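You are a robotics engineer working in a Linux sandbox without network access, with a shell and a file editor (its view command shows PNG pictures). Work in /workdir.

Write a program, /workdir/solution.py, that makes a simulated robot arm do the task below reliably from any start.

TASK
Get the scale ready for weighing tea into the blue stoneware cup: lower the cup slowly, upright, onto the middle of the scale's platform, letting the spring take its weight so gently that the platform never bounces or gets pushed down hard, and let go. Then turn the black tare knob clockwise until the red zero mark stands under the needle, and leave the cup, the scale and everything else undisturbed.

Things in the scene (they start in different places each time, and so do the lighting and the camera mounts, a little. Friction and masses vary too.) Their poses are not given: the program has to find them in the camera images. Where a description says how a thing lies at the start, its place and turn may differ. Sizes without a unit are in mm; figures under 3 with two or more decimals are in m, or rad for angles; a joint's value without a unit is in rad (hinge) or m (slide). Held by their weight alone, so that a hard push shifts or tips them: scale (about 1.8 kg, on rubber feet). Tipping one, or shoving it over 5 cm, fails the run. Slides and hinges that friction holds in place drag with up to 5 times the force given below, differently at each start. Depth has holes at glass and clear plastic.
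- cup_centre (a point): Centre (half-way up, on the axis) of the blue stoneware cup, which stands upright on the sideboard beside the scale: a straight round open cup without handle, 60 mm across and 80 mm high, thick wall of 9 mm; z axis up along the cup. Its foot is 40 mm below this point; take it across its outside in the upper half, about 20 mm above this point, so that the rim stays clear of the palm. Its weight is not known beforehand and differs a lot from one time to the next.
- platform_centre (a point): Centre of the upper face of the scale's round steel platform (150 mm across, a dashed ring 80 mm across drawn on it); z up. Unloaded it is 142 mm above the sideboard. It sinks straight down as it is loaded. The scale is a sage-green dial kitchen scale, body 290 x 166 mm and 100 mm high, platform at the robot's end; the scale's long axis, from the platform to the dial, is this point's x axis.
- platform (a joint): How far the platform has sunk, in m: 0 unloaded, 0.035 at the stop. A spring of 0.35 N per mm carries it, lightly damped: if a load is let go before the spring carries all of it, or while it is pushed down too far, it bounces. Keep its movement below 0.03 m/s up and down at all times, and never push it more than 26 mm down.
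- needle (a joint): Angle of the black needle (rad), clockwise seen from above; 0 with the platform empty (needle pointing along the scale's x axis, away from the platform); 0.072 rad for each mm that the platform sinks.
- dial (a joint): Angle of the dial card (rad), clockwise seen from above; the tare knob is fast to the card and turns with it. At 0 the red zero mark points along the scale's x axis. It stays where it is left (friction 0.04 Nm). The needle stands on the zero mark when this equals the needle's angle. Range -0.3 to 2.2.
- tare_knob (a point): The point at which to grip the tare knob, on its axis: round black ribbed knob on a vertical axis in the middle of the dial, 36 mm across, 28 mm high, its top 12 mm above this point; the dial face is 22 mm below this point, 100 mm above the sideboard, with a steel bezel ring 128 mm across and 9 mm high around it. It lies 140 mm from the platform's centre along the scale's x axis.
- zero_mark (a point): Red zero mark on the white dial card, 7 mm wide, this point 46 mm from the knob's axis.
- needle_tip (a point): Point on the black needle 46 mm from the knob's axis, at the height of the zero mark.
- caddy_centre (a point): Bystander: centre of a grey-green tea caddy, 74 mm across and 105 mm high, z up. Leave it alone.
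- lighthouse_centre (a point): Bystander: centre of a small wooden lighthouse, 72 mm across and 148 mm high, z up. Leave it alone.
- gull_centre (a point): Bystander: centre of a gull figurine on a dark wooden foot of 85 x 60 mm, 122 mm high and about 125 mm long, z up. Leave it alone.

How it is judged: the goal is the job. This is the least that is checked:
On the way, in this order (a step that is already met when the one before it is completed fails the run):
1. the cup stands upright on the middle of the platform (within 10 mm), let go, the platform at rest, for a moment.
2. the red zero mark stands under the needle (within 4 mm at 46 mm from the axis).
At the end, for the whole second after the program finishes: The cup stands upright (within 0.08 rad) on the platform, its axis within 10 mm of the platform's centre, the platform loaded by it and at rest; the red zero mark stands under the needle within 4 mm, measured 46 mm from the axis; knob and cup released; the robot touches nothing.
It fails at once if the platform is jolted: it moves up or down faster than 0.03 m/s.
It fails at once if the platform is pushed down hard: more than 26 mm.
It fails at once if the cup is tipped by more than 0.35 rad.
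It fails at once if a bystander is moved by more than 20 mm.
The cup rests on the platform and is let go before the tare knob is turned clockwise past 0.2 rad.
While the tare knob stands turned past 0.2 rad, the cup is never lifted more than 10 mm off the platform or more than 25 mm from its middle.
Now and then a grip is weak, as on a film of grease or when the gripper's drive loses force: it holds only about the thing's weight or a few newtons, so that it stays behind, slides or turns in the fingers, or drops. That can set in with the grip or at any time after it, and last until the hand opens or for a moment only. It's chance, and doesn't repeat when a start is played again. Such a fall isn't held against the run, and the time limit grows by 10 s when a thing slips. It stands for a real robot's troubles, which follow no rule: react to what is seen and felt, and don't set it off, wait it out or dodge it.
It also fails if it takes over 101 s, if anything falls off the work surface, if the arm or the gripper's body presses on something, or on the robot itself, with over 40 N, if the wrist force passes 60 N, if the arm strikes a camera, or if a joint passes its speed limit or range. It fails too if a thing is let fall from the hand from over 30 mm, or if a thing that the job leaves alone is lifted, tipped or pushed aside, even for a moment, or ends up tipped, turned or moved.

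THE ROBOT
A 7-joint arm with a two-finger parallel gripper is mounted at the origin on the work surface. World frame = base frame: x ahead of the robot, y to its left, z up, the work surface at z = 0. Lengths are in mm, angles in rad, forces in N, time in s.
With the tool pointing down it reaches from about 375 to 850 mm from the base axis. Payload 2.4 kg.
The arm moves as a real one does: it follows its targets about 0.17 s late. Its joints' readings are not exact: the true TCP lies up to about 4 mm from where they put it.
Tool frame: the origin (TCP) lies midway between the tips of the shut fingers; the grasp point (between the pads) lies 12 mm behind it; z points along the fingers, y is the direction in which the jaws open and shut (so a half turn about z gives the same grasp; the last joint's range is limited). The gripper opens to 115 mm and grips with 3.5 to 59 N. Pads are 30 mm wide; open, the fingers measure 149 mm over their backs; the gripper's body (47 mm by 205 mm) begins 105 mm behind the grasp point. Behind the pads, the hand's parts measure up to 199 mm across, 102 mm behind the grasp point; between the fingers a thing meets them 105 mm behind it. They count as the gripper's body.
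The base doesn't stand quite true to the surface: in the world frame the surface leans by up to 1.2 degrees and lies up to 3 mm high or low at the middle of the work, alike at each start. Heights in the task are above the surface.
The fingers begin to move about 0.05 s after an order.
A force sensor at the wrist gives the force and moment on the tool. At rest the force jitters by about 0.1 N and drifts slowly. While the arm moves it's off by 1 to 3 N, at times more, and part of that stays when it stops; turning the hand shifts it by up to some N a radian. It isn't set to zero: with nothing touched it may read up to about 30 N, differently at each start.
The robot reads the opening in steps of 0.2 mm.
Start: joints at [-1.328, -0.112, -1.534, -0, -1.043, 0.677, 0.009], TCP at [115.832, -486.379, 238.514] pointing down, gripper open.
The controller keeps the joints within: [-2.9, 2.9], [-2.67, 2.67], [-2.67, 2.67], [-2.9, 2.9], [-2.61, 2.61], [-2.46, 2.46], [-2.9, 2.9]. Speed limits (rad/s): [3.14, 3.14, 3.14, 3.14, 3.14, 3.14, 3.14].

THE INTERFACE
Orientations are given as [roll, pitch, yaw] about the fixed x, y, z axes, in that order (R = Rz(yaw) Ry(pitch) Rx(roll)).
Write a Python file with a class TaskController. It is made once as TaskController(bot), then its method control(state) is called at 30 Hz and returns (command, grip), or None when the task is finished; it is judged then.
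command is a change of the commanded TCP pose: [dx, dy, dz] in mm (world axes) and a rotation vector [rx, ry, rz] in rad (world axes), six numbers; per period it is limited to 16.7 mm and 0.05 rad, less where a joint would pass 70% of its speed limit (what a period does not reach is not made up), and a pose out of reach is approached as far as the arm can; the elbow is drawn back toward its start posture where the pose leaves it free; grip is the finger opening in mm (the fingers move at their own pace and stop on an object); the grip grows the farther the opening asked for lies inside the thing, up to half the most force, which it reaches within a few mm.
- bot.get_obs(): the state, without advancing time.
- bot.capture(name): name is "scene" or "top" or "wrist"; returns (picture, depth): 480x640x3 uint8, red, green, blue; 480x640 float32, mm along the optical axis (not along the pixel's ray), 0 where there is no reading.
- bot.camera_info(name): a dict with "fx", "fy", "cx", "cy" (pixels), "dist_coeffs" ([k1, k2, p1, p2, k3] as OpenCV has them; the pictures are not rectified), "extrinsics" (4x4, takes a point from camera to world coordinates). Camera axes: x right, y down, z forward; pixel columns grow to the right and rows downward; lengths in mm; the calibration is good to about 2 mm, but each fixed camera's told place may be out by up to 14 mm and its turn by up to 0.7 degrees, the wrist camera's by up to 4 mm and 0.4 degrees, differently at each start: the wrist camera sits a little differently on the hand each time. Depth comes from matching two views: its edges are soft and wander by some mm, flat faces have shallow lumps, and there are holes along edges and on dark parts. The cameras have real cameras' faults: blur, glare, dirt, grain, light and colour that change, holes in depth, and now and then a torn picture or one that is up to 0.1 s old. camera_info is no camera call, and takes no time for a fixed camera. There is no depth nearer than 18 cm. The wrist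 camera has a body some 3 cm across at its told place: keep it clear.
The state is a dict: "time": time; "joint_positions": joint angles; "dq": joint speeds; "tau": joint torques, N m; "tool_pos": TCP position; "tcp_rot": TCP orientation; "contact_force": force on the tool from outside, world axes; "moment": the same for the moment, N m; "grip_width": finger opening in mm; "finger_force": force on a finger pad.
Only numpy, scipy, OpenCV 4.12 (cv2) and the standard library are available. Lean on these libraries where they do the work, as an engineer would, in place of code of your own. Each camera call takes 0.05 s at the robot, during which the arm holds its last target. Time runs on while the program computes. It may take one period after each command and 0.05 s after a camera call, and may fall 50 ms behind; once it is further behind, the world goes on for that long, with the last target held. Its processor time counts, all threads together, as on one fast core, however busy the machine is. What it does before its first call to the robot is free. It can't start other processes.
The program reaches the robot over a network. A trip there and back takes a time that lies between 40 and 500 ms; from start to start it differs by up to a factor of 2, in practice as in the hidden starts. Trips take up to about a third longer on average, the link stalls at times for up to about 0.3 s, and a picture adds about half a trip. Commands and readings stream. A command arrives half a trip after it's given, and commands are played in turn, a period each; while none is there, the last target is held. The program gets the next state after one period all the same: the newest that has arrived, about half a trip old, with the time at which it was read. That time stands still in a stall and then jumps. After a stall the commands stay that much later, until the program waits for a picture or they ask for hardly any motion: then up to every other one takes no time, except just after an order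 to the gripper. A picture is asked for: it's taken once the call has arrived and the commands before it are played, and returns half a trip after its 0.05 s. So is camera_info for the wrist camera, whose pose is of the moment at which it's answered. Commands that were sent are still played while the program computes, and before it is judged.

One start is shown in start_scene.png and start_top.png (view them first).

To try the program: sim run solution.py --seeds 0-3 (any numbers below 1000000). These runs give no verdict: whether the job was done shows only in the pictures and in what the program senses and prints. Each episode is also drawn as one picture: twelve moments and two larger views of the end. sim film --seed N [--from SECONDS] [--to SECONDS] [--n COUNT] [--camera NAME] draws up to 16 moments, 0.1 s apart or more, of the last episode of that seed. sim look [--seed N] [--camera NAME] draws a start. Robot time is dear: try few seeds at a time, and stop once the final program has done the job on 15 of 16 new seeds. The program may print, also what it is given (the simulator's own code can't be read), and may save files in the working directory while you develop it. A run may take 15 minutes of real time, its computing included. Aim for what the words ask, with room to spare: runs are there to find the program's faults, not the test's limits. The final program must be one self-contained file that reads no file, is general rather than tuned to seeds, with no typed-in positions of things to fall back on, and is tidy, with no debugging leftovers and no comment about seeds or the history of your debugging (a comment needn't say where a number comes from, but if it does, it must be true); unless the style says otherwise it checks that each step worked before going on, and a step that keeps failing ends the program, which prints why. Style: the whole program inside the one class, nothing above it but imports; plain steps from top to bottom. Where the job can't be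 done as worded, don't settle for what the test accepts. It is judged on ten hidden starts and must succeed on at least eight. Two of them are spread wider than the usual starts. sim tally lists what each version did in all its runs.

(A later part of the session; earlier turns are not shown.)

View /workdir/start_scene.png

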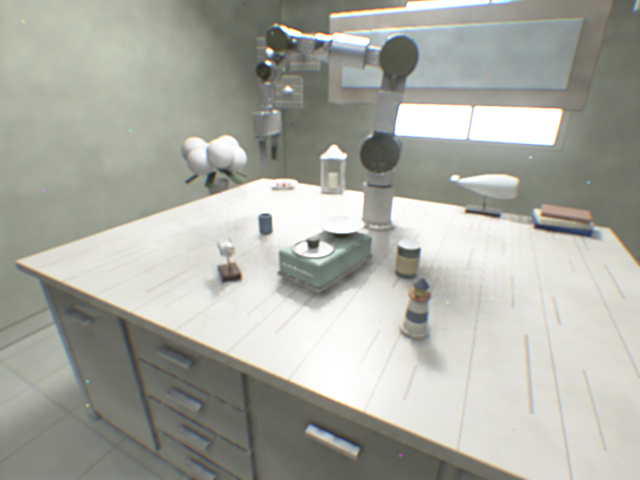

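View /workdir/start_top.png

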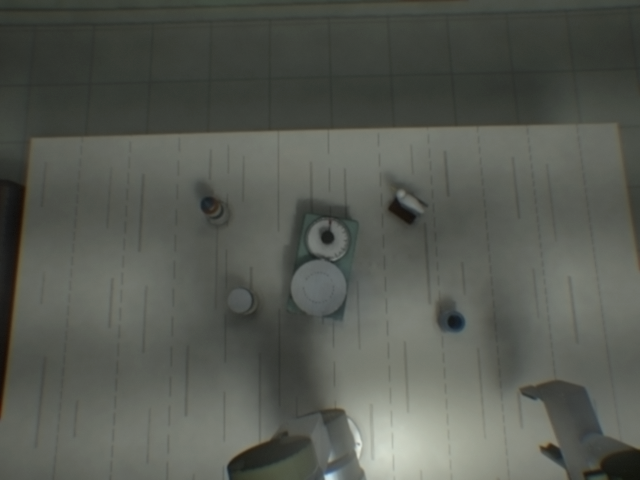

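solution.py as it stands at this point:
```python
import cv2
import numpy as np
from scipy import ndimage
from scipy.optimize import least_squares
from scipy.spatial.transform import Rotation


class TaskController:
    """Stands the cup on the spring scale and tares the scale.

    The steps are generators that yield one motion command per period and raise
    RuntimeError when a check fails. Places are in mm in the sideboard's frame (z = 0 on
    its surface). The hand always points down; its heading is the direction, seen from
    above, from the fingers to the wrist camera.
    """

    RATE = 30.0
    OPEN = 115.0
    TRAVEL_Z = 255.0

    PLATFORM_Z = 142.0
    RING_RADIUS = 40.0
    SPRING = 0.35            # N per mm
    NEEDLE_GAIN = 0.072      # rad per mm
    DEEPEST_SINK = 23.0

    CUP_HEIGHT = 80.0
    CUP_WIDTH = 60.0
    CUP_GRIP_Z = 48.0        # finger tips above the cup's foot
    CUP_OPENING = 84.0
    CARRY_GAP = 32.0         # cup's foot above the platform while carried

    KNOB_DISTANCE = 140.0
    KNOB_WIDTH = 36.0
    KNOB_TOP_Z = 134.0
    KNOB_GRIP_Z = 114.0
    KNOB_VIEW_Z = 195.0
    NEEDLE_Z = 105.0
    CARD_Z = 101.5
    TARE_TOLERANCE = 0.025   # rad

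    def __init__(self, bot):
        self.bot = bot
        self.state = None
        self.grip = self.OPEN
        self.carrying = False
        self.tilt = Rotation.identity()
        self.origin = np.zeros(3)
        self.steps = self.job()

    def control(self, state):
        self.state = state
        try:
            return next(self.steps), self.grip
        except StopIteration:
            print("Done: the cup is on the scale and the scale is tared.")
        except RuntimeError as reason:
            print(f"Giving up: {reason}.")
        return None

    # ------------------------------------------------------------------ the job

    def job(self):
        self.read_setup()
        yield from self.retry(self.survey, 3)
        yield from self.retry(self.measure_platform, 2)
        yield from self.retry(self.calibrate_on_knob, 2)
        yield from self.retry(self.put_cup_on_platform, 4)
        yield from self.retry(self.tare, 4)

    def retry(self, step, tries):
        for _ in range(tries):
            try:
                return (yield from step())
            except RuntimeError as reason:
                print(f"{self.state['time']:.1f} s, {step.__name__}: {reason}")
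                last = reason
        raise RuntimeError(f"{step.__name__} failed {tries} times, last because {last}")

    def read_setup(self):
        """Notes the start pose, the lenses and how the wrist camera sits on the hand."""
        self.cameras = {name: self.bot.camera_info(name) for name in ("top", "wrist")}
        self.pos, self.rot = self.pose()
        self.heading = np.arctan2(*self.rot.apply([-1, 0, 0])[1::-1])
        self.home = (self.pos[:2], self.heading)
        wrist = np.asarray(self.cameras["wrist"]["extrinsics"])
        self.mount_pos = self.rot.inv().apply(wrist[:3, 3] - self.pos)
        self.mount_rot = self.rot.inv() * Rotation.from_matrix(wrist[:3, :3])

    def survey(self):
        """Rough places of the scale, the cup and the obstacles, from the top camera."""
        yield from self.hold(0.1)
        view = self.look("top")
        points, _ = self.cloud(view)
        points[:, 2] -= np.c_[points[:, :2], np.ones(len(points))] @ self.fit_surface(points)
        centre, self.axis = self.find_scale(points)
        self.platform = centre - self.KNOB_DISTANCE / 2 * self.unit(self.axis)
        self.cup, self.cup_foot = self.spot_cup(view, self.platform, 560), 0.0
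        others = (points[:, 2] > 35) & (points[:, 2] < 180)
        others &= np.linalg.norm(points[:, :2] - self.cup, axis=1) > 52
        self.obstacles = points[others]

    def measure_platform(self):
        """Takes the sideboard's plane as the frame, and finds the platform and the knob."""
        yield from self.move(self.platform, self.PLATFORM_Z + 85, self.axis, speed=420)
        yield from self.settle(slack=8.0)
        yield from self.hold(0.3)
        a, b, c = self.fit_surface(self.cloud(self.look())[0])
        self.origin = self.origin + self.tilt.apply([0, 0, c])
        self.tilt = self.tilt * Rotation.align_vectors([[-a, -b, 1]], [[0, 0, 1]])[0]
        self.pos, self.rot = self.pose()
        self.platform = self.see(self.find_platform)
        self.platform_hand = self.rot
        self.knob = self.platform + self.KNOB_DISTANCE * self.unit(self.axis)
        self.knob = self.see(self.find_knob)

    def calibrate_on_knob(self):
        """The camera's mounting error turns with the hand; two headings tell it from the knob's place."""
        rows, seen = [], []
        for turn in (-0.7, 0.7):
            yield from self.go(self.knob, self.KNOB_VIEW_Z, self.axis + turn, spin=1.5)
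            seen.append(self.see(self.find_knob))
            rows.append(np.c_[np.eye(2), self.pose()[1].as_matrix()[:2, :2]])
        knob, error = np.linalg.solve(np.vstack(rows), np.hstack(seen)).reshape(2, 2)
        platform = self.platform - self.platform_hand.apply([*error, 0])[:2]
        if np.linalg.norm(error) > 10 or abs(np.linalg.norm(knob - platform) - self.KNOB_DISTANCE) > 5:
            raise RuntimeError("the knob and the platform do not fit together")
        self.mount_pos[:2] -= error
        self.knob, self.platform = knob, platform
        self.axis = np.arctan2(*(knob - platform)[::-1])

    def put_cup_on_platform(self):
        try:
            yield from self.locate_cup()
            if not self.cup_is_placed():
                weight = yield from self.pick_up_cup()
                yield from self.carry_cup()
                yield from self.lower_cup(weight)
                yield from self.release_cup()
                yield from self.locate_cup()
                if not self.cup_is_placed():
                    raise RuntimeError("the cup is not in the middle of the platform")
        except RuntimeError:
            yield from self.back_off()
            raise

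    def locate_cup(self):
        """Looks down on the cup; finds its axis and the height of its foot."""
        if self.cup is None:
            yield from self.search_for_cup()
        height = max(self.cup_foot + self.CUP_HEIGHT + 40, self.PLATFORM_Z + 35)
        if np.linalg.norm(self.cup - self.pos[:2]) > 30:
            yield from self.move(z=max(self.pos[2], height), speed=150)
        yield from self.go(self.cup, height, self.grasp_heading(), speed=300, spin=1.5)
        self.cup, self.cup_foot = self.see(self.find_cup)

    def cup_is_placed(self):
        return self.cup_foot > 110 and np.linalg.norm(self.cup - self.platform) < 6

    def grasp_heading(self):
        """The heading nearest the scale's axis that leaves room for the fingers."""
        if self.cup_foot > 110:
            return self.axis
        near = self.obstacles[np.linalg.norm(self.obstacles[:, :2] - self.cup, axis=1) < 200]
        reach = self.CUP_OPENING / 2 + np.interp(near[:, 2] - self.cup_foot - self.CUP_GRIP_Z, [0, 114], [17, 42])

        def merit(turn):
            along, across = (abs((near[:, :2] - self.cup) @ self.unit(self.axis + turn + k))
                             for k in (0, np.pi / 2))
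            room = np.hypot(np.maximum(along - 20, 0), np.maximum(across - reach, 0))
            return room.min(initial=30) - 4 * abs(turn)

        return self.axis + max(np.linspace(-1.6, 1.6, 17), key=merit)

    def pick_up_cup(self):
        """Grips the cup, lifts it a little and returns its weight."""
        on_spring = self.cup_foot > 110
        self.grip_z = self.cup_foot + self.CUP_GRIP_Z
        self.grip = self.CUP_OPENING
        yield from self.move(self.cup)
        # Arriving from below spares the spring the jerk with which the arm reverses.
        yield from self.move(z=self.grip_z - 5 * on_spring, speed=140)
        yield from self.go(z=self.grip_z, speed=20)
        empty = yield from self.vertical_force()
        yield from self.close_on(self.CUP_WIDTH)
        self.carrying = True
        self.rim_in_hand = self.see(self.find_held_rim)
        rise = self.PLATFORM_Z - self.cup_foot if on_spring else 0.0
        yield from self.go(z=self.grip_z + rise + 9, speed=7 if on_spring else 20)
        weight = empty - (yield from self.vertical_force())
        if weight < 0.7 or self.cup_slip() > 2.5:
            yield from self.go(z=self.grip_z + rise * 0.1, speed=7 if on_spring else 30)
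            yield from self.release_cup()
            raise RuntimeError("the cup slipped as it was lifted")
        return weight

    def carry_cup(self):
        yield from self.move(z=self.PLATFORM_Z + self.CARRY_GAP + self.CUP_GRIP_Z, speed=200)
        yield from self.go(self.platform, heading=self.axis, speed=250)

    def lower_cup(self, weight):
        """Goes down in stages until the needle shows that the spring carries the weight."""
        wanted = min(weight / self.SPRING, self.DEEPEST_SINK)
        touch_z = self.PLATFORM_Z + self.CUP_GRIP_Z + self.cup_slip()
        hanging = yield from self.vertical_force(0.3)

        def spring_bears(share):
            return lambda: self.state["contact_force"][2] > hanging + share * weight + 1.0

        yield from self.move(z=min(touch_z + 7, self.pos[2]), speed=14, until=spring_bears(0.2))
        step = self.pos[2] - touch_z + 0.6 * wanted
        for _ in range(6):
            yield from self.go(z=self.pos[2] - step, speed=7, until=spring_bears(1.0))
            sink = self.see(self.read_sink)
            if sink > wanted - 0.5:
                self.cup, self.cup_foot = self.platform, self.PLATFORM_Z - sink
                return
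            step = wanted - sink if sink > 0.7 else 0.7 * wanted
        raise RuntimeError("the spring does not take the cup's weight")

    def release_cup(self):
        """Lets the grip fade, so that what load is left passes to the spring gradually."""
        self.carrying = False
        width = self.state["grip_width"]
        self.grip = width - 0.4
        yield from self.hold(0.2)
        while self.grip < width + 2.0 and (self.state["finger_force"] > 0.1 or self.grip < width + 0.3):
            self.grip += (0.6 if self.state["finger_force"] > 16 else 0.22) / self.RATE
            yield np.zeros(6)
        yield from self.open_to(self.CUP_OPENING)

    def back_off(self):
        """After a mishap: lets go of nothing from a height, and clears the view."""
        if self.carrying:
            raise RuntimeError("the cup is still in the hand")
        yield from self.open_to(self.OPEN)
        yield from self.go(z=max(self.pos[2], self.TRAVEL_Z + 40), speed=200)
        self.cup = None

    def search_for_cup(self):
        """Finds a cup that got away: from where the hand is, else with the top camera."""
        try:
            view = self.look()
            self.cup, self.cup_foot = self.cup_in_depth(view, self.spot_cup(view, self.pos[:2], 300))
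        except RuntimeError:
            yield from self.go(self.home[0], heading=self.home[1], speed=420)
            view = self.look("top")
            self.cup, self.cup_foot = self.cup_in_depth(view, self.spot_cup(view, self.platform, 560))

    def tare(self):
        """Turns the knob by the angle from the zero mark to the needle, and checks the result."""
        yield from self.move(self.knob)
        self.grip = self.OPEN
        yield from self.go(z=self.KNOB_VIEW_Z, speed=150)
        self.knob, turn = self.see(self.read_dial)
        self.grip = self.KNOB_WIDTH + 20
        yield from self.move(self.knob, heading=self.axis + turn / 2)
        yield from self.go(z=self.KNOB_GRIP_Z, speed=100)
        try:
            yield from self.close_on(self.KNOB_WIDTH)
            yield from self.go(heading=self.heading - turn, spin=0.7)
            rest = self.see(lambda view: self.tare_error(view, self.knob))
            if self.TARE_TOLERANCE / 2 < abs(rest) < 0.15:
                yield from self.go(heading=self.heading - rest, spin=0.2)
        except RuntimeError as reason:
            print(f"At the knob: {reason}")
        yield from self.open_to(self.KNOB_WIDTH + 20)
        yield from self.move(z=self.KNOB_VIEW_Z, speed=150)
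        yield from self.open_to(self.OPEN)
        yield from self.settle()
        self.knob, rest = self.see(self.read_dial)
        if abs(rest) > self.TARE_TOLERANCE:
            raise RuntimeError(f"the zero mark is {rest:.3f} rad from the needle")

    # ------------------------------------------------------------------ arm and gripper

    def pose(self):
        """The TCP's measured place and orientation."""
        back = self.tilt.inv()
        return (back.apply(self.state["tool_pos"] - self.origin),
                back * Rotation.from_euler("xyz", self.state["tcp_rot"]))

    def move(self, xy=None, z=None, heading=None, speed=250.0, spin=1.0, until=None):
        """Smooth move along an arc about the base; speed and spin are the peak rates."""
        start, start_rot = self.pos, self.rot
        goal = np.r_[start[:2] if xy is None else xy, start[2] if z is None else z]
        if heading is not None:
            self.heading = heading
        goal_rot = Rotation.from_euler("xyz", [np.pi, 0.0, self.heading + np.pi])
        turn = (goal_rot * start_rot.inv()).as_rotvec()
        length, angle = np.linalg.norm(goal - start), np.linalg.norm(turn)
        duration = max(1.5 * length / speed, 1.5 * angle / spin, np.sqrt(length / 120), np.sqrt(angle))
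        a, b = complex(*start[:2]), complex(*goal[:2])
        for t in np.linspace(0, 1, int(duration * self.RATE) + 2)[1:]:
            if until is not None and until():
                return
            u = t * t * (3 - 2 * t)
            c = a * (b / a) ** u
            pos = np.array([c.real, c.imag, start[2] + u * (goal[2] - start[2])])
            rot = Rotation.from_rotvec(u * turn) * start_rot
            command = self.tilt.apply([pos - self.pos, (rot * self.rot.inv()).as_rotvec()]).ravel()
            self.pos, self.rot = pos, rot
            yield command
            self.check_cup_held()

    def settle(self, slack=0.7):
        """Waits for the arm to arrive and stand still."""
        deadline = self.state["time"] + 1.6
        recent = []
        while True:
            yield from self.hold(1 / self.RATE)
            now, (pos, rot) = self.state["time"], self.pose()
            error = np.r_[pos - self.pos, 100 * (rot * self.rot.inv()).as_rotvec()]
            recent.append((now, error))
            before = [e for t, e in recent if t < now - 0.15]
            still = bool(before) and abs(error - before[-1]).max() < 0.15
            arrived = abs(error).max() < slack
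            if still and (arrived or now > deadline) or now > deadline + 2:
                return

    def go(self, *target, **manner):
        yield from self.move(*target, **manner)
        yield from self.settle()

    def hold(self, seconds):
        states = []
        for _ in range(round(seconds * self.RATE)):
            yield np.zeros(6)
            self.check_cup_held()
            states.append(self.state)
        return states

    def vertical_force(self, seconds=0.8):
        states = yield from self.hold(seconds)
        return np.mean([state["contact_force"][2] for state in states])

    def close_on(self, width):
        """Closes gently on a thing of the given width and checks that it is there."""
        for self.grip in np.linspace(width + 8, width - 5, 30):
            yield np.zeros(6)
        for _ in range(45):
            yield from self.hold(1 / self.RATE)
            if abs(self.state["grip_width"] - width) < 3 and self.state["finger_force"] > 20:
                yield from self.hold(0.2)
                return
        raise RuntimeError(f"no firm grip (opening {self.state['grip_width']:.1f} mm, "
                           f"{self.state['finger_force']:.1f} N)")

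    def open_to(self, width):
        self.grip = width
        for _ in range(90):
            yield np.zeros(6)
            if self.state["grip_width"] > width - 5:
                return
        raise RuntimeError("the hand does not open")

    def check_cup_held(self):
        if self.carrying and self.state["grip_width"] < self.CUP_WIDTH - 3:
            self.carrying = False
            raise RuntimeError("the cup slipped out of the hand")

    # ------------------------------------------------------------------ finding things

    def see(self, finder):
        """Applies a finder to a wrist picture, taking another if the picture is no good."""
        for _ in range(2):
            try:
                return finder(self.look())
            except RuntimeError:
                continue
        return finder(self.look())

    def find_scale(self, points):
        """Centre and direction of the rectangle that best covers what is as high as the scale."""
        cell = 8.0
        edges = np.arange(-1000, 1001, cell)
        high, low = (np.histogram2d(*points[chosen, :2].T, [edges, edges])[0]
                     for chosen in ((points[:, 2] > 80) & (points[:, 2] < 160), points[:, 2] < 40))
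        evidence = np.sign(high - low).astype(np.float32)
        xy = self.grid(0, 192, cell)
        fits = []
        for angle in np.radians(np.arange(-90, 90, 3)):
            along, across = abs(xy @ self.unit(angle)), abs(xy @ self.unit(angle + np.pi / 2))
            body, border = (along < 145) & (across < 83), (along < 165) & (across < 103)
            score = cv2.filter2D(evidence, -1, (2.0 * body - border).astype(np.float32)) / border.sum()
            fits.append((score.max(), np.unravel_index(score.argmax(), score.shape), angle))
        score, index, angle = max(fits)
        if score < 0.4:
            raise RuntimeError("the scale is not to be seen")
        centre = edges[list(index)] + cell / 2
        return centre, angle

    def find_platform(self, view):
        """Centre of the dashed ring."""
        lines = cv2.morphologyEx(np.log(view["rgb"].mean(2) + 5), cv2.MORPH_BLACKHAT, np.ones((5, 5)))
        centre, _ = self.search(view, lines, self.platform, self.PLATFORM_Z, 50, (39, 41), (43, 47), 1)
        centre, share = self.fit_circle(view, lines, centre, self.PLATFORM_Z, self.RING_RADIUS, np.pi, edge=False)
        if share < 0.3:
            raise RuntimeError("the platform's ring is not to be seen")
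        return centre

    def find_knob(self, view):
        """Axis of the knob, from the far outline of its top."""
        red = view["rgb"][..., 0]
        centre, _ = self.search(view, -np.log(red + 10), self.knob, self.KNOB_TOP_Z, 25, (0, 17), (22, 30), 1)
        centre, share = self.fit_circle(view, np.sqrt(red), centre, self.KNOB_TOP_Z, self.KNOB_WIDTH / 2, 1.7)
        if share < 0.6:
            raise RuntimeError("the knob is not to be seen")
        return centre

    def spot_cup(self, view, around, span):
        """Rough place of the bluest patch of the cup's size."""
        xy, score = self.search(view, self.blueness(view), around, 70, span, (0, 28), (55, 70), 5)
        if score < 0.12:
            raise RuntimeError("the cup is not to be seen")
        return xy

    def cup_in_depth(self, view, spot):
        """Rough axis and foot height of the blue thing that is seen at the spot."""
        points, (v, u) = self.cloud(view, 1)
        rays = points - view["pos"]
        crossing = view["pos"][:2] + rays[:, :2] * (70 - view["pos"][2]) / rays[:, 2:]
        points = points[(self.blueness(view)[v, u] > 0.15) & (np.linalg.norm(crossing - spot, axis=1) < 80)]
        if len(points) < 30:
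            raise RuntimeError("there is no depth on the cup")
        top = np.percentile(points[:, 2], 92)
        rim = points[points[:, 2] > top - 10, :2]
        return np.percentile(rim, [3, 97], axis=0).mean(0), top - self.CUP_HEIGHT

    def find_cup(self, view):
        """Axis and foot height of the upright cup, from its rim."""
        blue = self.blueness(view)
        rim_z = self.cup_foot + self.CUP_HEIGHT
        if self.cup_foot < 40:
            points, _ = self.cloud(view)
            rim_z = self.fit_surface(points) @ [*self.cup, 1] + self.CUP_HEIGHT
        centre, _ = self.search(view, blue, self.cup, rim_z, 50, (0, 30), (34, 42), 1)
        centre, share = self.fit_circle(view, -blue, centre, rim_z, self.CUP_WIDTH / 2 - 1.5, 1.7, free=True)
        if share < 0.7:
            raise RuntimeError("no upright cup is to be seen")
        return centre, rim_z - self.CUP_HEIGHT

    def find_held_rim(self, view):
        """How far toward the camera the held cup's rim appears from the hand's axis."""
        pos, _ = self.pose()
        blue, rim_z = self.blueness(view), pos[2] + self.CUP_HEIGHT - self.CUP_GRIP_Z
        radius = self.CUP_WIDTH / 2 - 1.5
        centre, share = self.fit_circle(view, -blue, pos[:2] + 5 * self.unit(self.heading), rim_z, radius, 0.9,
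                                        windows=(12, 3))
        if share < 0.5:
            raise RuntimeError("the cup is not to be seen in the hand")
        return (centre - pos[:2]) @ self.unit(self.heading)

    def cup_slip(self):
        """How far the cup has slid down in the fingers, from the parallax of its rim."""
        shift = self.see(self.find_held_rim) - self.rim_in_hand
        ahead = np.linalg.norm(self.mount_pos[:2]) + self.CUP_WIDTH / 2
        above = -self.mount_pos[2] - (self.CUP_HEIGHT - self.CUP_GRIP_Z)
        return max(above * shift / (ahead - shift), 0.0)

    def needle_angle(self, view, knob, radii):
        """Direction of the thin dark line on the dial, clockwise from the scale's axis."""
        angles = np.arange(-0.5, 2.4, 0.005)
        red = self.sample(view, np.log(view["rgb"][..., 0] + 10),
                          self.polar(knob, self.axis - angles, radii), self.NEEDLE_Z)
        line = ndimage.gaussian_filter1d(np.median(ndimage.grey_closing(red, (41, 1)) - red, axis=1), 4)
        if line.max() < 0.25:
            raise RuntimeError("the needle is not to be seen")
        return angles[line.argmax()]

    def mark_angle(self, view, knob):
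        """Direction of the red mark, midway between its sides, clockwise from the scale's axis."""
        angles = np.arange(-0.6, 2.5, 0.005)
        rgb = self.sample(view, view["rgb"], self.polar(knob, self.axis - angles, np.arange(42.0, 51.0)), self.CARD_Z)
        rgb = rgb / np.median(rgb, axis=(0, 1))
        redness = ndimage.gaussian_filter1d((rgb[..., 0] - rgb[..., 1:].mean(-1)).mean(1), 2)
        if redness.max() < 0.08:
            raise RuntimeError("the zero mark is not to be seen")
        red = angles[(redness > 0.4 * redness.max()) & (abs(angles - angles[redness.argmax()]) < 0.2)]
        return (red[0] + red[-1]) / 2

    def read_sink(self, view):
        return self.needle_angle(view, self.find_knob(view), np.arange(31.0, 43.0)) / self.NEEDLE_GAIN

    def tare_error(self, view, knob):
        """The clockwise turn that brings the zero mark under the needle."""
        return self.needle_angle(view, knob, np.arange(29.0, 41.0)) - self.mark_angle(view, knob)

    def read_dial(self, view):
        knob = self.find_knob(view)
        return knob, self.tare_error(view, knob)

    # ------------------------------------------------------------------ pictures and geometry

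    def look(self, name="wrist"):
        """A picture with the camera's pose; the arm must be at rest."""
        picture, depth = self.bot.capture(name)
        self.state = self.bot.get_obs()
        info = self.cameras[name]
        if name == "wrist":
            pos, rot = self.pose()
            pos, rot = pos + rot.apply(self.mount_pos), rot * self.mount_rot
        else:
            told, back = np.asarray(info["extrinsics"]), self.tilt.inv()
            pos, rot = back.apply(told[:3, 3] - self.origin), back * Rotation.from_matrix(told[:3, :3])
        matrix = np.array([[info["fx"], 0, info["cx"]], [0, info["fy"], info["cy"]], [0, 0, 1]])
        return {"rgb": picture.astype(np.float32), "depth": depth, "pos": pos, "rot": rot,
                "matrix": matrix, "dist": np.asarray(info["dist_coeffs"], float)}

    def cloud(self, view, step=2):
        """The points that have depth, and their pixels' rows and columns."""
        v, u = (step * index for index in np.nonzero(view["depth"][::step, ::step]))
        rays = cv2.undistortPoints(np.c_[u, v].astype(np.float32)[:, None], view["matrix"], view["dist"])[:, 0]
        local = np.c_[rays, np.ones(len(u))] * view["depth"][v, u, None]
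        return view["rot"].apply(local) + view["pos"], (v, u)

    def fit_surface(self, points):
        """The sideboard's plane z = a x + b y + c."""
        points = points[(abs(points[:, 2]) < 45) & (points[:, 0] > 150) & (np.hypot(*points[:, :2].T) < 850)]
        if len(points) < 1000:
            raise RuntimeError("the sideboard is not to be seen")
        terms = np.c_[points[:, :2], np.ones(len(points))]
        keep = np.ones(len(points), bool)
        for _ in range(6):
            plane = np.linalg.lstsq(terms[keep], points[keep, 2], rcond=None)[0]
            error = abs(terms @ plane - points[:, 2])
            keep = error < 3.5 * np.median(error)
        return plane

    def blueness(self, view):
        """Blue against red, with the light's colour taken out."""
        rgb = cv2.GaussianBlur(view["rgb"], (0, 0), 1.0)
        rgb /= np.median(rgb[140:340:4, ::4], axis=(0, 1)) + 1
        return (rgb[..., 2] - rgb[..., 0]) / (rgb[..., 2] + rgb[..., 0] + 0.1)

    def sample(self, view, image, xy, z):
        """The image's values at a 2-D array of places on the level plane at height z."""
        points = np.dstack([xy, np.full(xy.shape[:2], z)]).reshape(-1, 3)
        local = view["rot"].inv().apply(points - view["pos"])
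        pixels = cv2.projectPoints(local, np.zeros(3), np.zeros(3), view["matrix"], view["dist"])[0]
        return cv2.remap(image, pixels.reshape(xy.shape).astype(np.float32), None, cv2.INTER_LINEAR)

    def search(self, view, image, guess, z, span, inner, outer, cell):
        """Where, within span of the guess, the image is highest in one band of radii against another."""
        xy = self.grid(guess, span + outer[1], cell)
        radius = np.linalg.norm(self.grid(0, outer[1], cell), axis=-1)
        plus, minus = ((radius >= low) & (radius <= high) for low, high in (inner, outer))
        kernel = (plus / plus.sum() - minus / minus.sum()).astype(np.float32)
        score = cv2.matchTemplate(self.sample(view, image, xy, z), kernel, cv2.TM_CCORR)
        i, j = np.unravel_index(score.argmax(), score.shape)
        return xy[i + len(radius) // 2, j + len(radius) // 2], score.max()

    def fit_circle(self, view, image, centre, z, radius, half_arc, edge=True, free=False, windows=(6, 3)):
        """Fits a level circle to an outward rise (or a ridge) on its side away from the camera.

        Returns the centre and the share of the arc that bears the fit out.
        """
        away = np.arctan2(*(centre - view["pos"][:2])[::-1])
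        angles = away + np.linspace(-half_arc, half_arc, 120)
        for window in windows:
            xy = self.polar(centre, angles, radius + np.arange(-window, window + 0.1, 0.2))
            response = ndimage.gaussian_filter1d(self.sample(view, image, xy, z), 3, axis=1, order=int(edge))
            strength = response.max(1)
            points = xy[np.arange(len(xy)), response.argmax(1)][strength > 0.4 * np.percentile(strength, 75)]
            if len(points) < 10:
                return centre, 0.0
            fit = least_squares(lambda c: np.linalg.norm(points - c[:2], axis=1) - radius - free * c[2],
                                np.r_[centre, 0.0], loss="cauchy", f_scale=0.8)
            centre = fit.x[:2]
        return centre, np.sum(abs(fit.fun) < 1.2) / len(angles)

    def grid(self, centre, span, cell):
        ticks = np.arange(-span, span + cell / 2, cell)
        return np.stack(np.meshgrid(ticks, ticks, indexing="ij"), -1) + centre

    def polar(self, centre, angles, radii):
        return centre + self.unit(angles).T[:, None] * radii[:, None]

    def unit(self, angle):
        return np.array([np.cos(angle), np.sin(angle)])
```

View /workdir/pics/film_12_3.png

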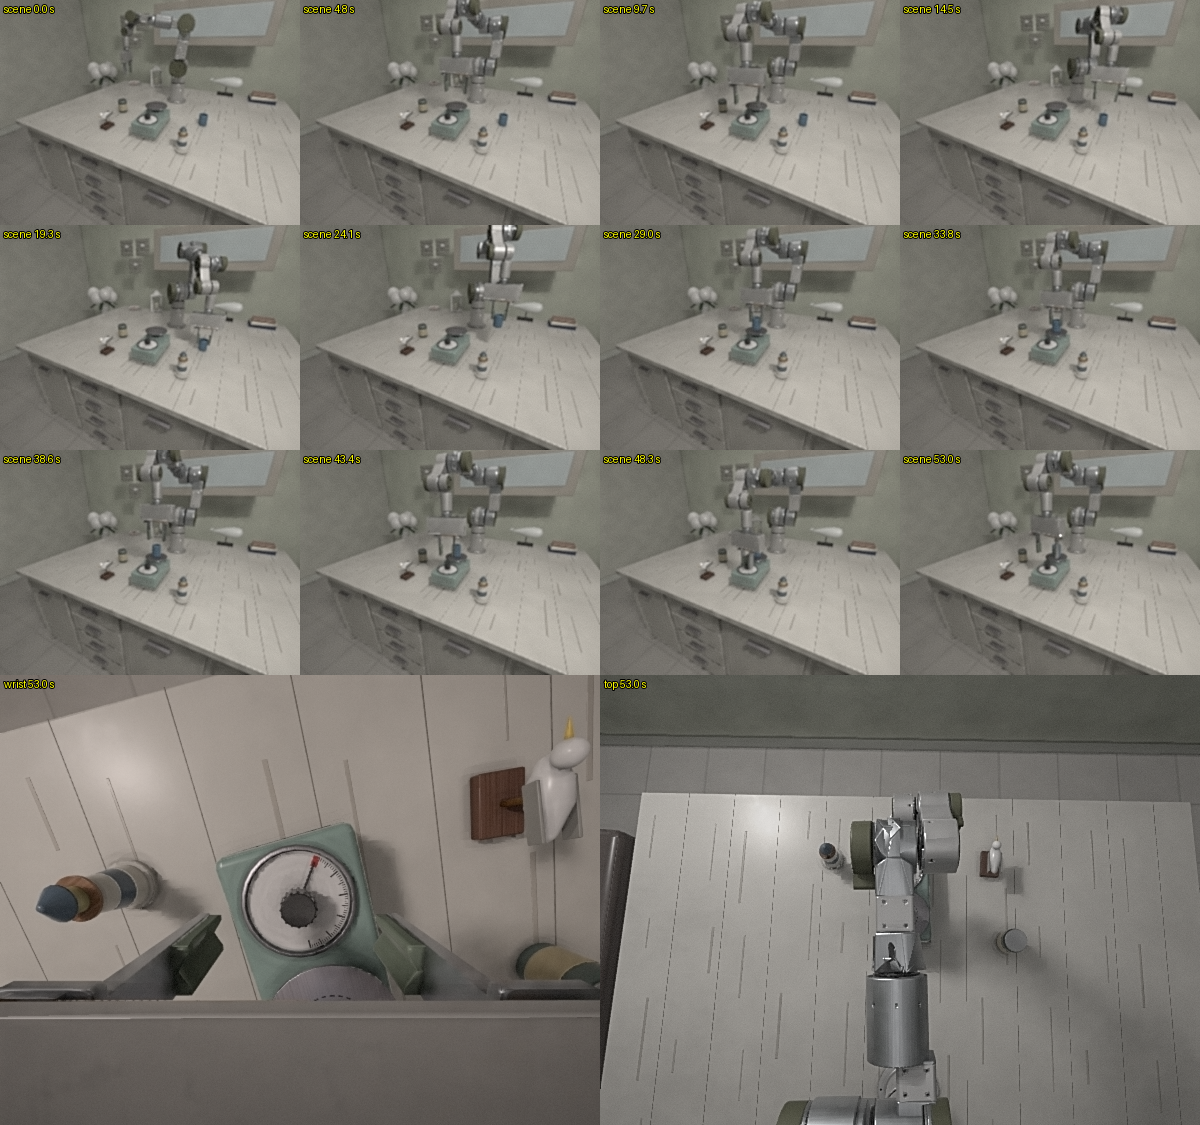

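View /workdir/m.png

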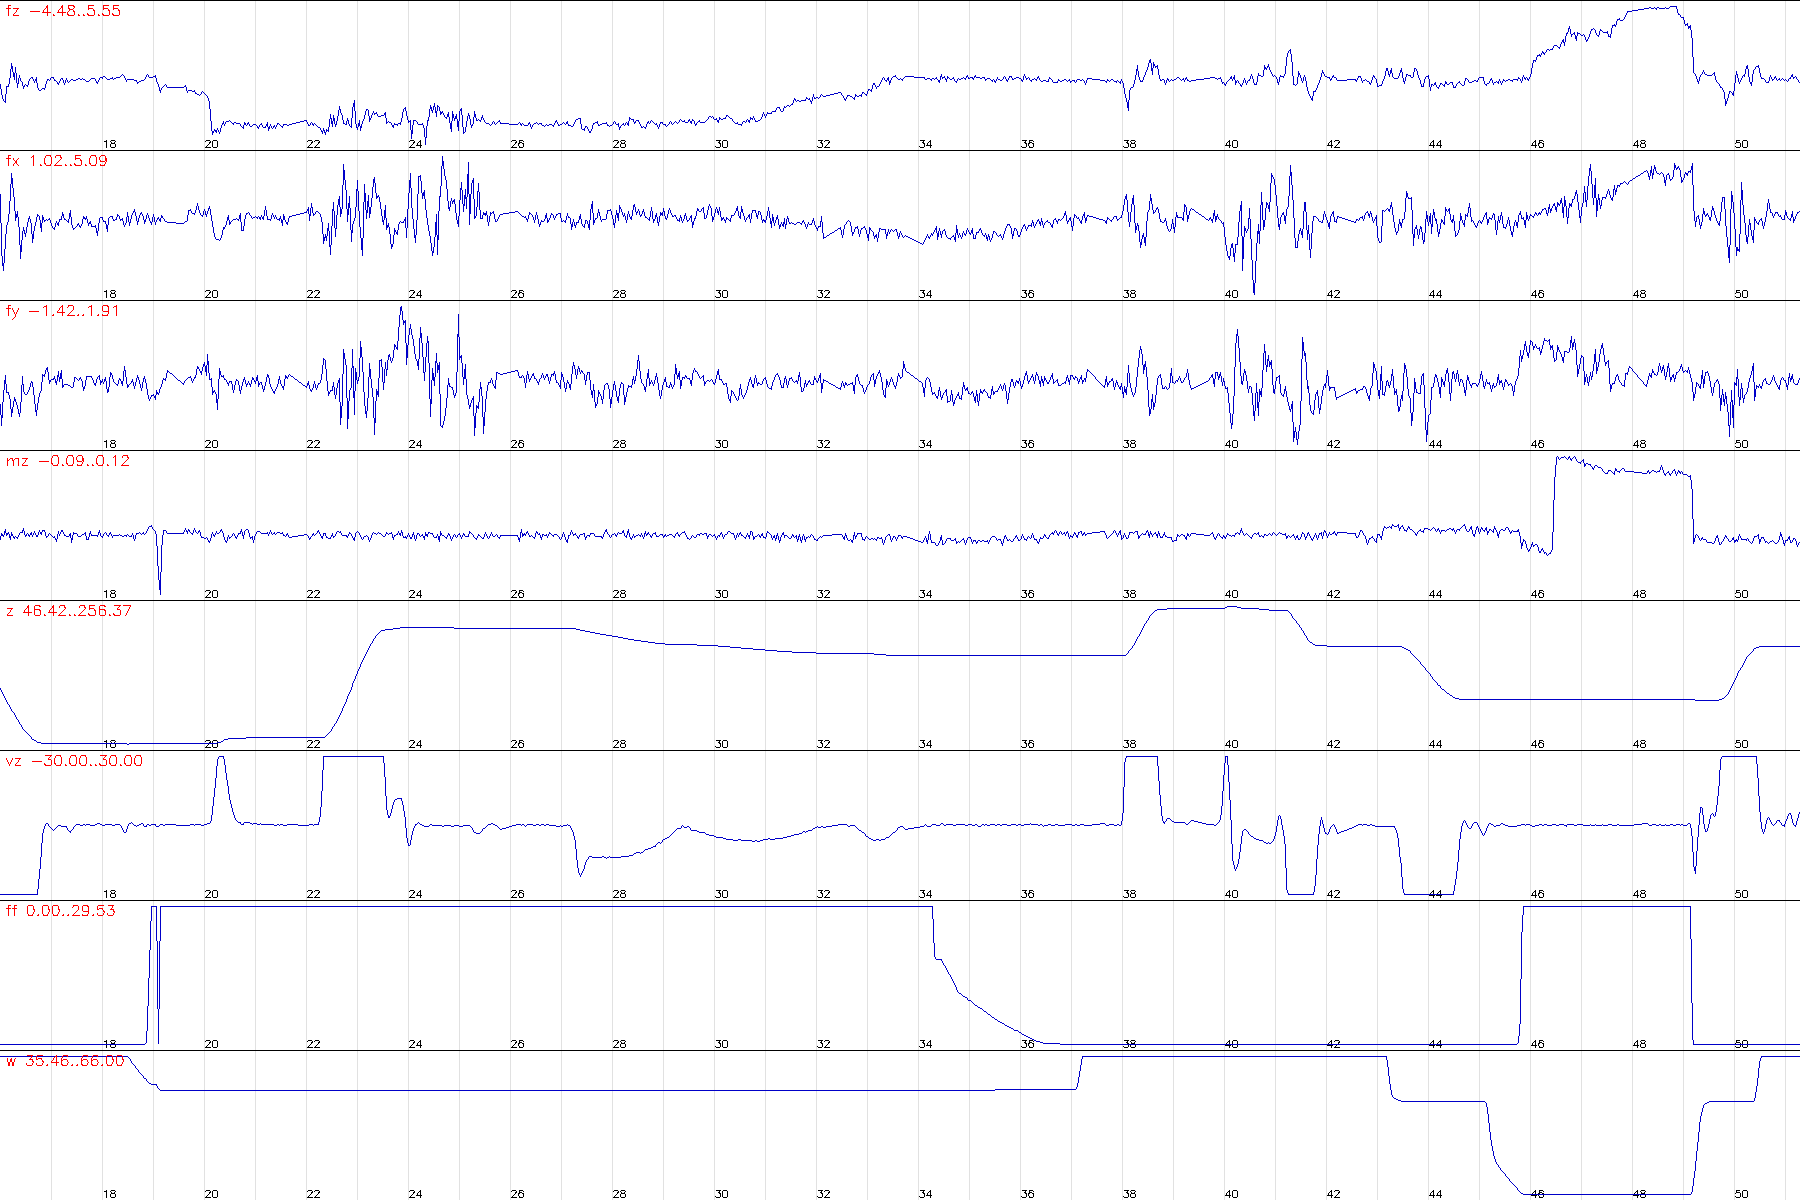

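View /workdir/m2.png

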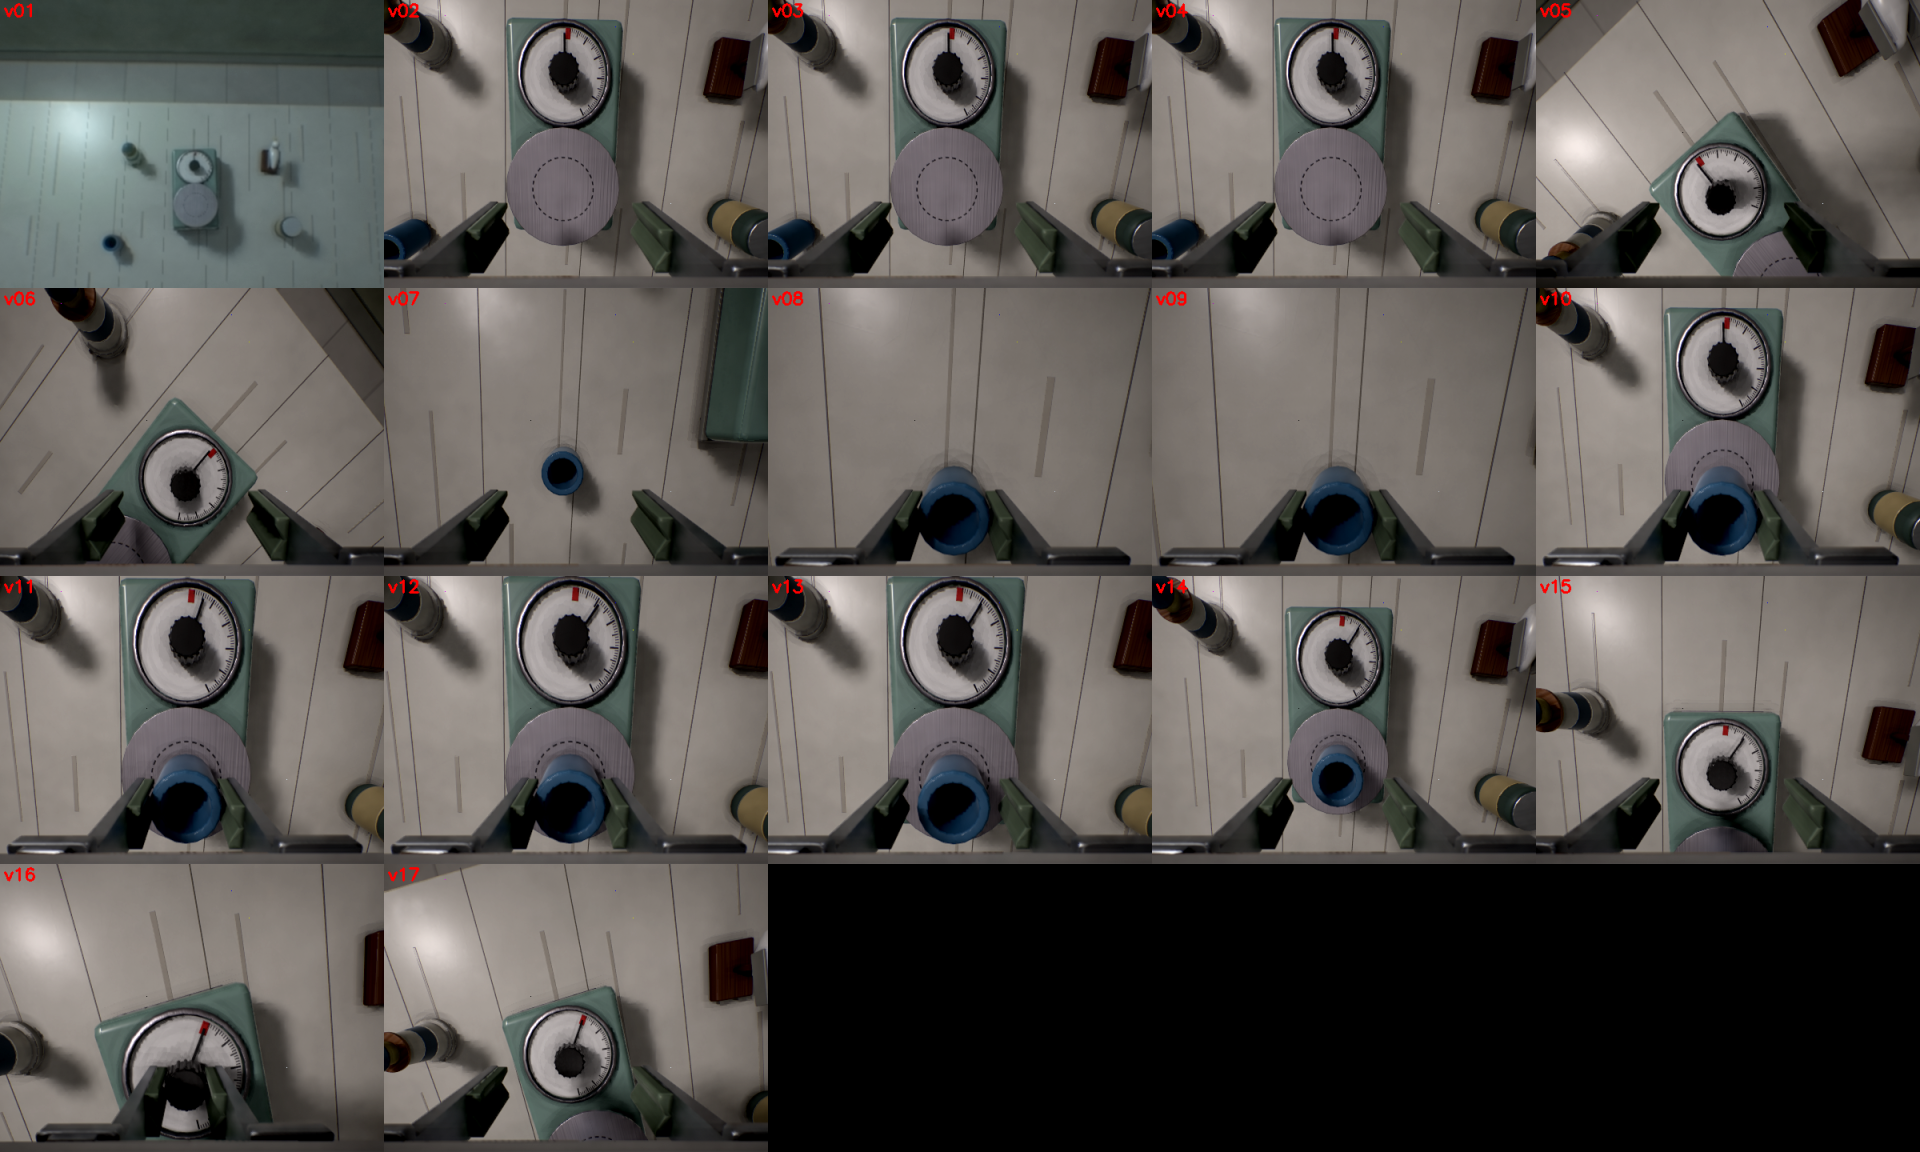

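```bash
cd /workdir; python3 - <<'E'
s=open('solution.py').read()
def rep(a,b):
    global s
    assert s.count(a)==1,a
    s=s.replace(a,b)
rep('''                print(f"{self.state['time']:.1f} s, {step.__name__}: {reason}")
''','''                if self.carrying:
                    raise
                print(f"{self.state['time']:.1f} s, {step.__name__}: {reason}")
''')
rep('''        except RuntimeError:
            yield from self.back_off()
            raise''','''        except RuntimeError:
            if not self.carrying:
                yield from self.back_off()
            raise''')
rep('''        """After a mishap: lets go of nothing from a height, and clears the view."""
        if self.carrying:
            raise RuntimeError("the cup is still in the hand")
        yield from self.open_to(self.OPEN)
        yield from self.go(z=max(self.pos[2], self.TRAVEL_Z + 40), speed=200)
        self.cup = None
''','''        """After a mishap: opens the hand and rises to where the cup can be looked for."""
        yield from self.open_to(self.CUP_OPENING)
        yield from self.move(z=self.LOOKOUT_Z, speed=200)
        yield from self.open_to(self.OPEN)
        yield from self.settle()
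        self.cup = None
''')
rep("TRAVEL_Z = 255.0","LOOKOUT_Z = 290.0")
rep('''        self.carrying = True
        self.rim_in_hand = self.see(self.find_held_rim)
        rise = self.PLATFORM_Z - self.cup_foot if on_spring else 0.0
        yield from self.go(z=self.grip_z + rise + 9, speed=7 if on_spring else 20)
        weight = empty - (yield from self.vertical_force())
        if weight < 0.7 or self.cup_slip() > 2.5:
            yield from self.go(z=self.grip_z + rise * 0.1, speed=7 if on_spring else 30)
            yield from self.release_cup()
            raise RuntimeError("the cup slipped as it was lifted")
        return weight
''','''        self.rim_in_hand = self.see(self.find_held_rim)
        self.carrying = True
        lift = 9 + on_spring * (self.PLATFORM_Z - self.cup_foot)
        yield from self.go(z=grip_z + lift, speed=7 if on_spring else 20)
        weight = empty - (yield from self.vertical_force())
        slip = 0.0 if on_spring else self.cup_slip()
        if weight > 0.7 and slip < 2.5:
            return weight
        if weight > 0.7:
            yield from self.go(z=self.pos[2] - max(lift - slip - 1, 0), speed=20)
        yield from self.release_cup()
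        raise RuntimeError("the cup slipped as it was lifted")
''')
s=s.replace("self.grip_z","grip_z")
rep('''        shift = self.see(self.find_held_rim) - self.rim_in_hand
''','''        try:
            shift = self.see(self.find_held_rim) - self.rim_in_hand
        except RuntimeError:
            return self.CARRY_GAP
''')
rep('''        """How far the cup has slid down in the fingers, from the parallax of its rim."""''','''        """How far the cup has slid down in the fingers, from its rim's parallax; the worst if unseen."""''')
rep("return max(above * shift / (ahead - shift), 0.0)","return np.clip(above * shift / (ahead - shift), 0.0, self.CARRY_GAP)")
rep("for _ in range(6):\n            yield from self.go(z=self.pos[2] - step","for _ in range(12):\n            yield from self.go(z=self.pos[2] - step")
open('solution.py','w').write(s)
E
cat solution.py tail.py > dev.py; for s in 4 5 6 7 8 9; do sim run dev.py --seeds $s; done
```

```text
seed 4: ran (57.36 s, 0.44 s of it while the program computed)
  peaks (forces smoothed over 0.04 s; joint_speed as a share of its limit): {'wrist_N': 5.45, 'joint_speed': 0.47}
  printed:
    d/r2
    0.4 v1 find_scale [508.  12.] -0.262
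    0.4 v1 spot_cup [510.385 415.117]
    5.0 v3 find_platform [452.516  24.968] q=0.6
    5.2 v4 find_knob [588.42  -11.177] q=0.93
    7.6 v5 find_knob [587.818  -9.918] q=0.97
    10.0 v6 find_knob [588.445 -10.281] q=0.97
    cal [-0.147  0.543  0.   ] [452.798  25.454] [588.347  -9.727] 140.04
    10.0 v6 grasp_heading -0.254
    13.4 v7 find_cup [518.262 416.621] -2.323 q=1.0
    21.6 v9 cup_slip 0.036 q=1.0
    21.6 v9 pick_up_cup 4.649
    wanted 13.28
    26.1 v10 cup_slip 9.3 q=0.63
    31.8 v11 find_knob [588.435 -10.753] q=0.93
    31.8 v11 read_sink 0.069
    34.4 v12 find_knob [588.36  -10.762] q=0.97
    34.4 v12 read_sink 8.403
    36.1 v13 find_knob [588.35  -10.752] q=0.97
    36.1 v13 read_sink 13.264
    42.7 v14 find_knob [588.375 -10.682] q=0.97
    42.7 v14 read_sink 12.847
    42.7 v14 grasp_heading -0.254
    44.6 v15 find_cup [452.813  25.594] 128.736 q=1.0
    47.4 v16 find_knob [588.375  -9.723] q=0.98
    47.4 v16 tare_error 0.818
    53.6 v17 tare_error 0.005
    55.9 v18 find_knob [588.385  -9.626] q=1.0
    55.9 v18 tare_error -0.003
    Done: the cup is on the scale and the scale is tared.
seed 4 drawn, picture: /workdir/pics/film_13_4.png
1 run
seed 5: ran (53.88 s, 0.41 s of it while the program computed)
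  peaks (forces smoothed over 0.04 s; joint_speed as a share of its limit): {'wrist_N': 6.93, 'joint_speed': 0.46}
  printed:
    d/r3
    0.4 v1 find_scale [564. -44.] -0.157
    0.4 v1 spot_cup [ 514.862 -223.05 ]
    4.8 v3 find_platform [496.412 -32.412] q=0.59
    5.0 v4 find_knob [635.718 -52.562] q=0.97
    7.3 v5 find_knob [633.288 -50.997] q=0.96
    9.7 v6 find_knob [636.091 -48.841] q=0.99
    cal [1.994 1.887 0.   ] [494.739 -30.236] [633.41  -48.255] 139.84
    9.7 v6 grasp_heading -0.129
    12.2 v7 find_cup [ 525.636 -219.52 ] 0.1 q=1.0
    19.3 v9 cup_slip 0.0 q=1.0
    19.3 v9 pick_up_cup 5.484
    wanted 15.67
    22.7 v10 cup_slip 0.017 q=1.0
    29.8 v11 find_knob [633.795 -50.543] q=0.92
    29.8 v11 read_sink 10.208
    31.7 v12 find_knob [633.745 -50.317] q=0.93
    31.7 v12 read_sink 15.694
    36.7 v13 find_knob [633.702 -50.36 ] q=0.91
    36.7 v13 read_sink 15.486
    36.7 v13 grasp_heading -0.129
    38.9 v14 find_cup [492.992 -29.833] 126.306 q=1.0
    41.6 v15 find_knob [633.407 -48.226] q=0.97
    41.6 v15 tare_error 1.153
    49.9 v16 tare_error 0.0
    52.5 v17 find_knob [633.139 -48.187] q=0.99
    52.5 v17 tare_error -0.005
    Done: the cup is on the scale and the scale is tared.
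seed 5 drawn, picture: /workdir/pics/film_14_5.png
1 run
seed 6: ran (59.72 s, 0.42 s of it while the program computed)
  peaks (forces smoothed over 0.04 s; joint_speed as a share of its limit): {'wrist_N': 3.69, 'joint_speed': 0.47}
  printed:
    d/r4
    0.6 v1 find_scale [532.  76.] -0.052
    0.6 v1 spot_cup [ 512.096 -280.336]
    5.3 v3 find_platform [471.569  83.303] q=0.58
    5.7 v4 find_knob [611.737  71.43 ] q=0.96
    8.1 v5 find_knob [610.643  73.75 ] q=0.93
    10.6 v6 find_knob [612.578  71.856] q=1.0
    cal [-1.389  1.577  0.   ] [473.039  84.805] [612.735  73.952] 140.12
    10.6 v6 grasp_heading -0.078
    13.4 v7 find_cup [ 518.295 -268.938] 1.416 q=1.0
    21.1 v9 cup_slip 0.0 q=0.56
    21.1 v9 pick_up_cup 2.361
    wanted 6.75
    25.5 v10 cup_slip 2.774 q=0.65
    31.3 v11 find_knob [612.867  72.741] q=0.95
    31.3 v11 read_sink 1.528
    33.2 v12 find_knob [612.805  72.742] q=0.96
    33.2 v12 read_sink 6.736
    39.9 v13 find_knob [612.818  72.733] q=0.96
    39.9 v13 read_sink 7.5
    39.9 v13 grasp_heading -0.078
    41.9 v14 find_cup [473.004  85.03 ] 135.264 q=0.96
    45.0 v15 find_knob [612.524  73.992] q=0.97
    45.0 v15 tare_error 0.628
    51.0 v16 tare_error 1.838
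    53.6 v17 find_knob [612.503  73.913] q=0.93
      ! tare_error 17 the needle is not to be seen None
    54.0 v18 find_knob [612.363  73.989] q=0.92
      ! tare_error 18 the needle is not to be seen None
    54.3 v19 find_knob [612.826  74.002] q=0.93
      ! tare_error 19 the needle is not to be seen None
    54.3 s, tare: the needle is not to be seen
    54.9 v20 find_knob [612.267  74.008] q=0.93
      ! tare_error 20 the needle is not to be seen None
    55.3 v21 find_knob [612.409  74.005] q=0.88
      ! tare_error 21 the needle is not to be seen None
    55.6 v22 find_knob [612.285  73.95 ] q=0.94
      ! tare_error 22 the needle is not to be seen None
    55.6 s, tare: the needle is not to be seen
    56.3 v23 find_knob [612.17   73.924] q=0.85
      ! tare_error 23 the needle is not to be seen None
    56.6 v24 find_knob [612.333  73.941] q=0.93
      ! tare_error 24 the needle is not to be seen None
    57.0 v25 find_knob [612.388  73.947] q=0.92
      ! tare_error 25 the needle is not to be seen None
    57.0 s, tare: the needle is not to be seen
    57.6 v26 find_knob [612.357  73.878] q=0.91
      ! tare_error 26 the needle is not to be seen None
    57.9 v27 find_knob [612.328  73.885] q=0.88
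      ! tare_error 27 the needle is not to be seen None
    58.3 v28 find_knob [612.257  73.965] q=0.88
      ! tare_error 28 the needle is not to be seen None
    58.3 s, tare: the needle is not to be seen
    Giving up: tare failed 4 times, last because the needle is not to be seen.
seed 6 drawn, picture: /workdir/pics/film_15_6.png
1 run
seed 7: ran (61.1 s, 0.43 s of it while the program computed)
  peaks (forces smoothed over 0.04 s; joint_speed as a share of its limit): {'wrist_N': 6.87, 'joint_speed': 0.46}
  printed:
    d/r5
    0.6 v1 find_scale [572.  36.] -0.157
    0.6 v1 spot_cup [492.862 396.95 ]
    5.5 v3 find_platform [499.664  52.628] q=0.58
    5.9 v4 find_knob [639.57   28.298] q=0.92
    9.1 v5 find_knob [638.295  30.731] q=0.93
    11.9 v6 find_knob [637.548  27.835] q=0.97
    cal [-2.311 -0.221  0.   ] [501.912  52.049] [639.64  28.84] 139.67
    11.9 v6 grasp_heading -0.167
    15.3 v7 find_cup [501.57  400.407] -0.577 q=1.0
    23.9 v9 cup_slip 0.0 q=1.0
    23.9 v9 pick_up_cup 4.184
    wanted 11.95
    28.3 v10 cup_slip 0.178 q=1.0
    35.2 v11 find_knob [641.843  27.541] q=0.88
    35.2 v11 read_sink 7.778
    37.0 v12 find_knob [641.909  27.611] q=0.95
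    37.0 v12 read_sink 12.014
    44.1 v13 find_knob [641.918  27.549] q=0.93
    44.1 v13 read_sink 12.639
    44.1 v13 grasp_heading -0.167
    46.2 v14 find_cup [502.61   51.794] 129.986 q=1.0
    49.2 v15 find_knob [639.656  28.888] q=0.98
    49.2 v15 tare_error 0.955
    56.2 v16 tare_error 0.017
    59.6 v17 find_knob [639.487  29.002] q=1.0
    59.6 v17 tare_error -0.005
    Done: the cup is on the scale and the scale is tared.
seed 7 drawn, picture: /workdir/pics/film_16_7.png
1 run
seed 8: ran (55.83 s, 0.45 s of it while the program computed)
  peaks (forces smoothed over 0.04 s; joint_speed as a share of its limit): {'wrist_N': 5.54, 'joint_speed': 0.46}
  printed:
    d/r6
    0.7 v1 find_scale [572. -28.] 0.157
    0.7 v1 spot_cup [ 487.862 -293.95 ]
    5.6 v3 find_platform [505.038 -28.759] q=0.58
    6.0 v4 find_knob [645.032  -6.393] q=0.92
    9.4 v5 find_knob [642.899  -2.762] q=0.96
    12.1 v6 find_knob [643.04   -6.047] q=1.0
    cal [-2.535 -0.291  0.   ] [507.588 -28.651] [644.919  -4.321] 139.47
    12.1 v6 grasp_heading 0.175
    15.3 v7 find_cup [ 494.892 -281.634] -0.172 q=1.0
    23.2 v9 cup_slip 0.0 q=0.56
    23.2 v9 pick_up_cup 3.318
    wanted 9.48
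    27.1 v10 cup_slip 0.0 q=0.58
    33.7 v11 find_knob [647.094  -6.274] q=0.93
    33.7 v11 read_sink 6.597
    35.3 v12 find_knob [647.195  -6.357] q=0.92
    35.3 v12 read_sink 9.514
    39.8 v13 find_knob [647.146  -6.401] q=0.92
    39.8 v13 read_sink 9.653
    39.8 v13 grasp_heading 0.175
    42.1 v14 find_cup [506.919 -29.134] 132.486 q=0.97
    45.1 v15 find_knob [644.924  -4.287] q=0.97
    45.1 v15 tare_error 0.75
    51.6 v16 tare_error 0.005
    54.3 v17 find_knob [644.651  -4.232] q=1.0
    54.3 v17 tare_error 0.007
    Done: the cup is on the scale and the scale is tared.
seed 8 drawn, picture: /workdir/pics/film_17_8.png
1 run
seed 9: ran (57.09 s, 0.42 s of it while the program computed)
  peaks (forces smoothed over 0.04 s; joint_speed as a share of its limit): {'wrist_N': 6.91, 'joint_speed': 0.45}
  printed:
    d/r7
    0.5 v1 find_scale [588.  52.] 0.157
    0.5 v1 spot_cup [ 558.862 -248.95 ]
    5.3 v3 find_platform [508.994  37.115] q=0.58
    5.6 v4 find_knob [648.295  58.923] q=0.93
    8.3 v5 find_knob [645.187  60.792] q=0.98
    10.8 v6 find_knob [648.675  60.82 ] q=0.93
    cal [-0.402  2.677  0.   ] [508.973  39.822] [646.914  62.876] 139.85
    10.8 v6 grasp_heading 0.166
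    13.5 v7 find_cup [ 553.55  -253.312] 0.13 q=1.0
    20.6 v9 cup_slip 0.0 q=1.0
    20.6 v9 pick_up_cup 5.923
    wanted 16.92
    24.6 v10 cup_slip 0.0 q=1.0
    32.0 v11 find_knob [648.028  61.192] q=0.9
    32.0 v11 read_sink 10.486
    34.2 v12 find_knob [647.851  61.508] q=0.93
    34.2 v12 read_sink 16.875
    39.7 v13 find_knob [647.896  61.346] q=0.9
    39.7 v13 read_sink 16.597
    39.7 v13 grasp_heading 0.166
    41.7 v14 find_cup [507.997  39.434] 125.125 q=0.98
    44.6 v15 find_knob [646.974  62.993] q=1.0
    44.6 v15 tare_error 1.123
    52.9 v16 tare_error 0.002
    55.6 v17 find_knob [647.335  63.066] q=0.99
    55.6 v17 tare_error 0.002
    Done: the cup is on the scale and the scale is tared.
seed 9 drawn, picture: /workdir/pics/film_18_9.png
1 run
```

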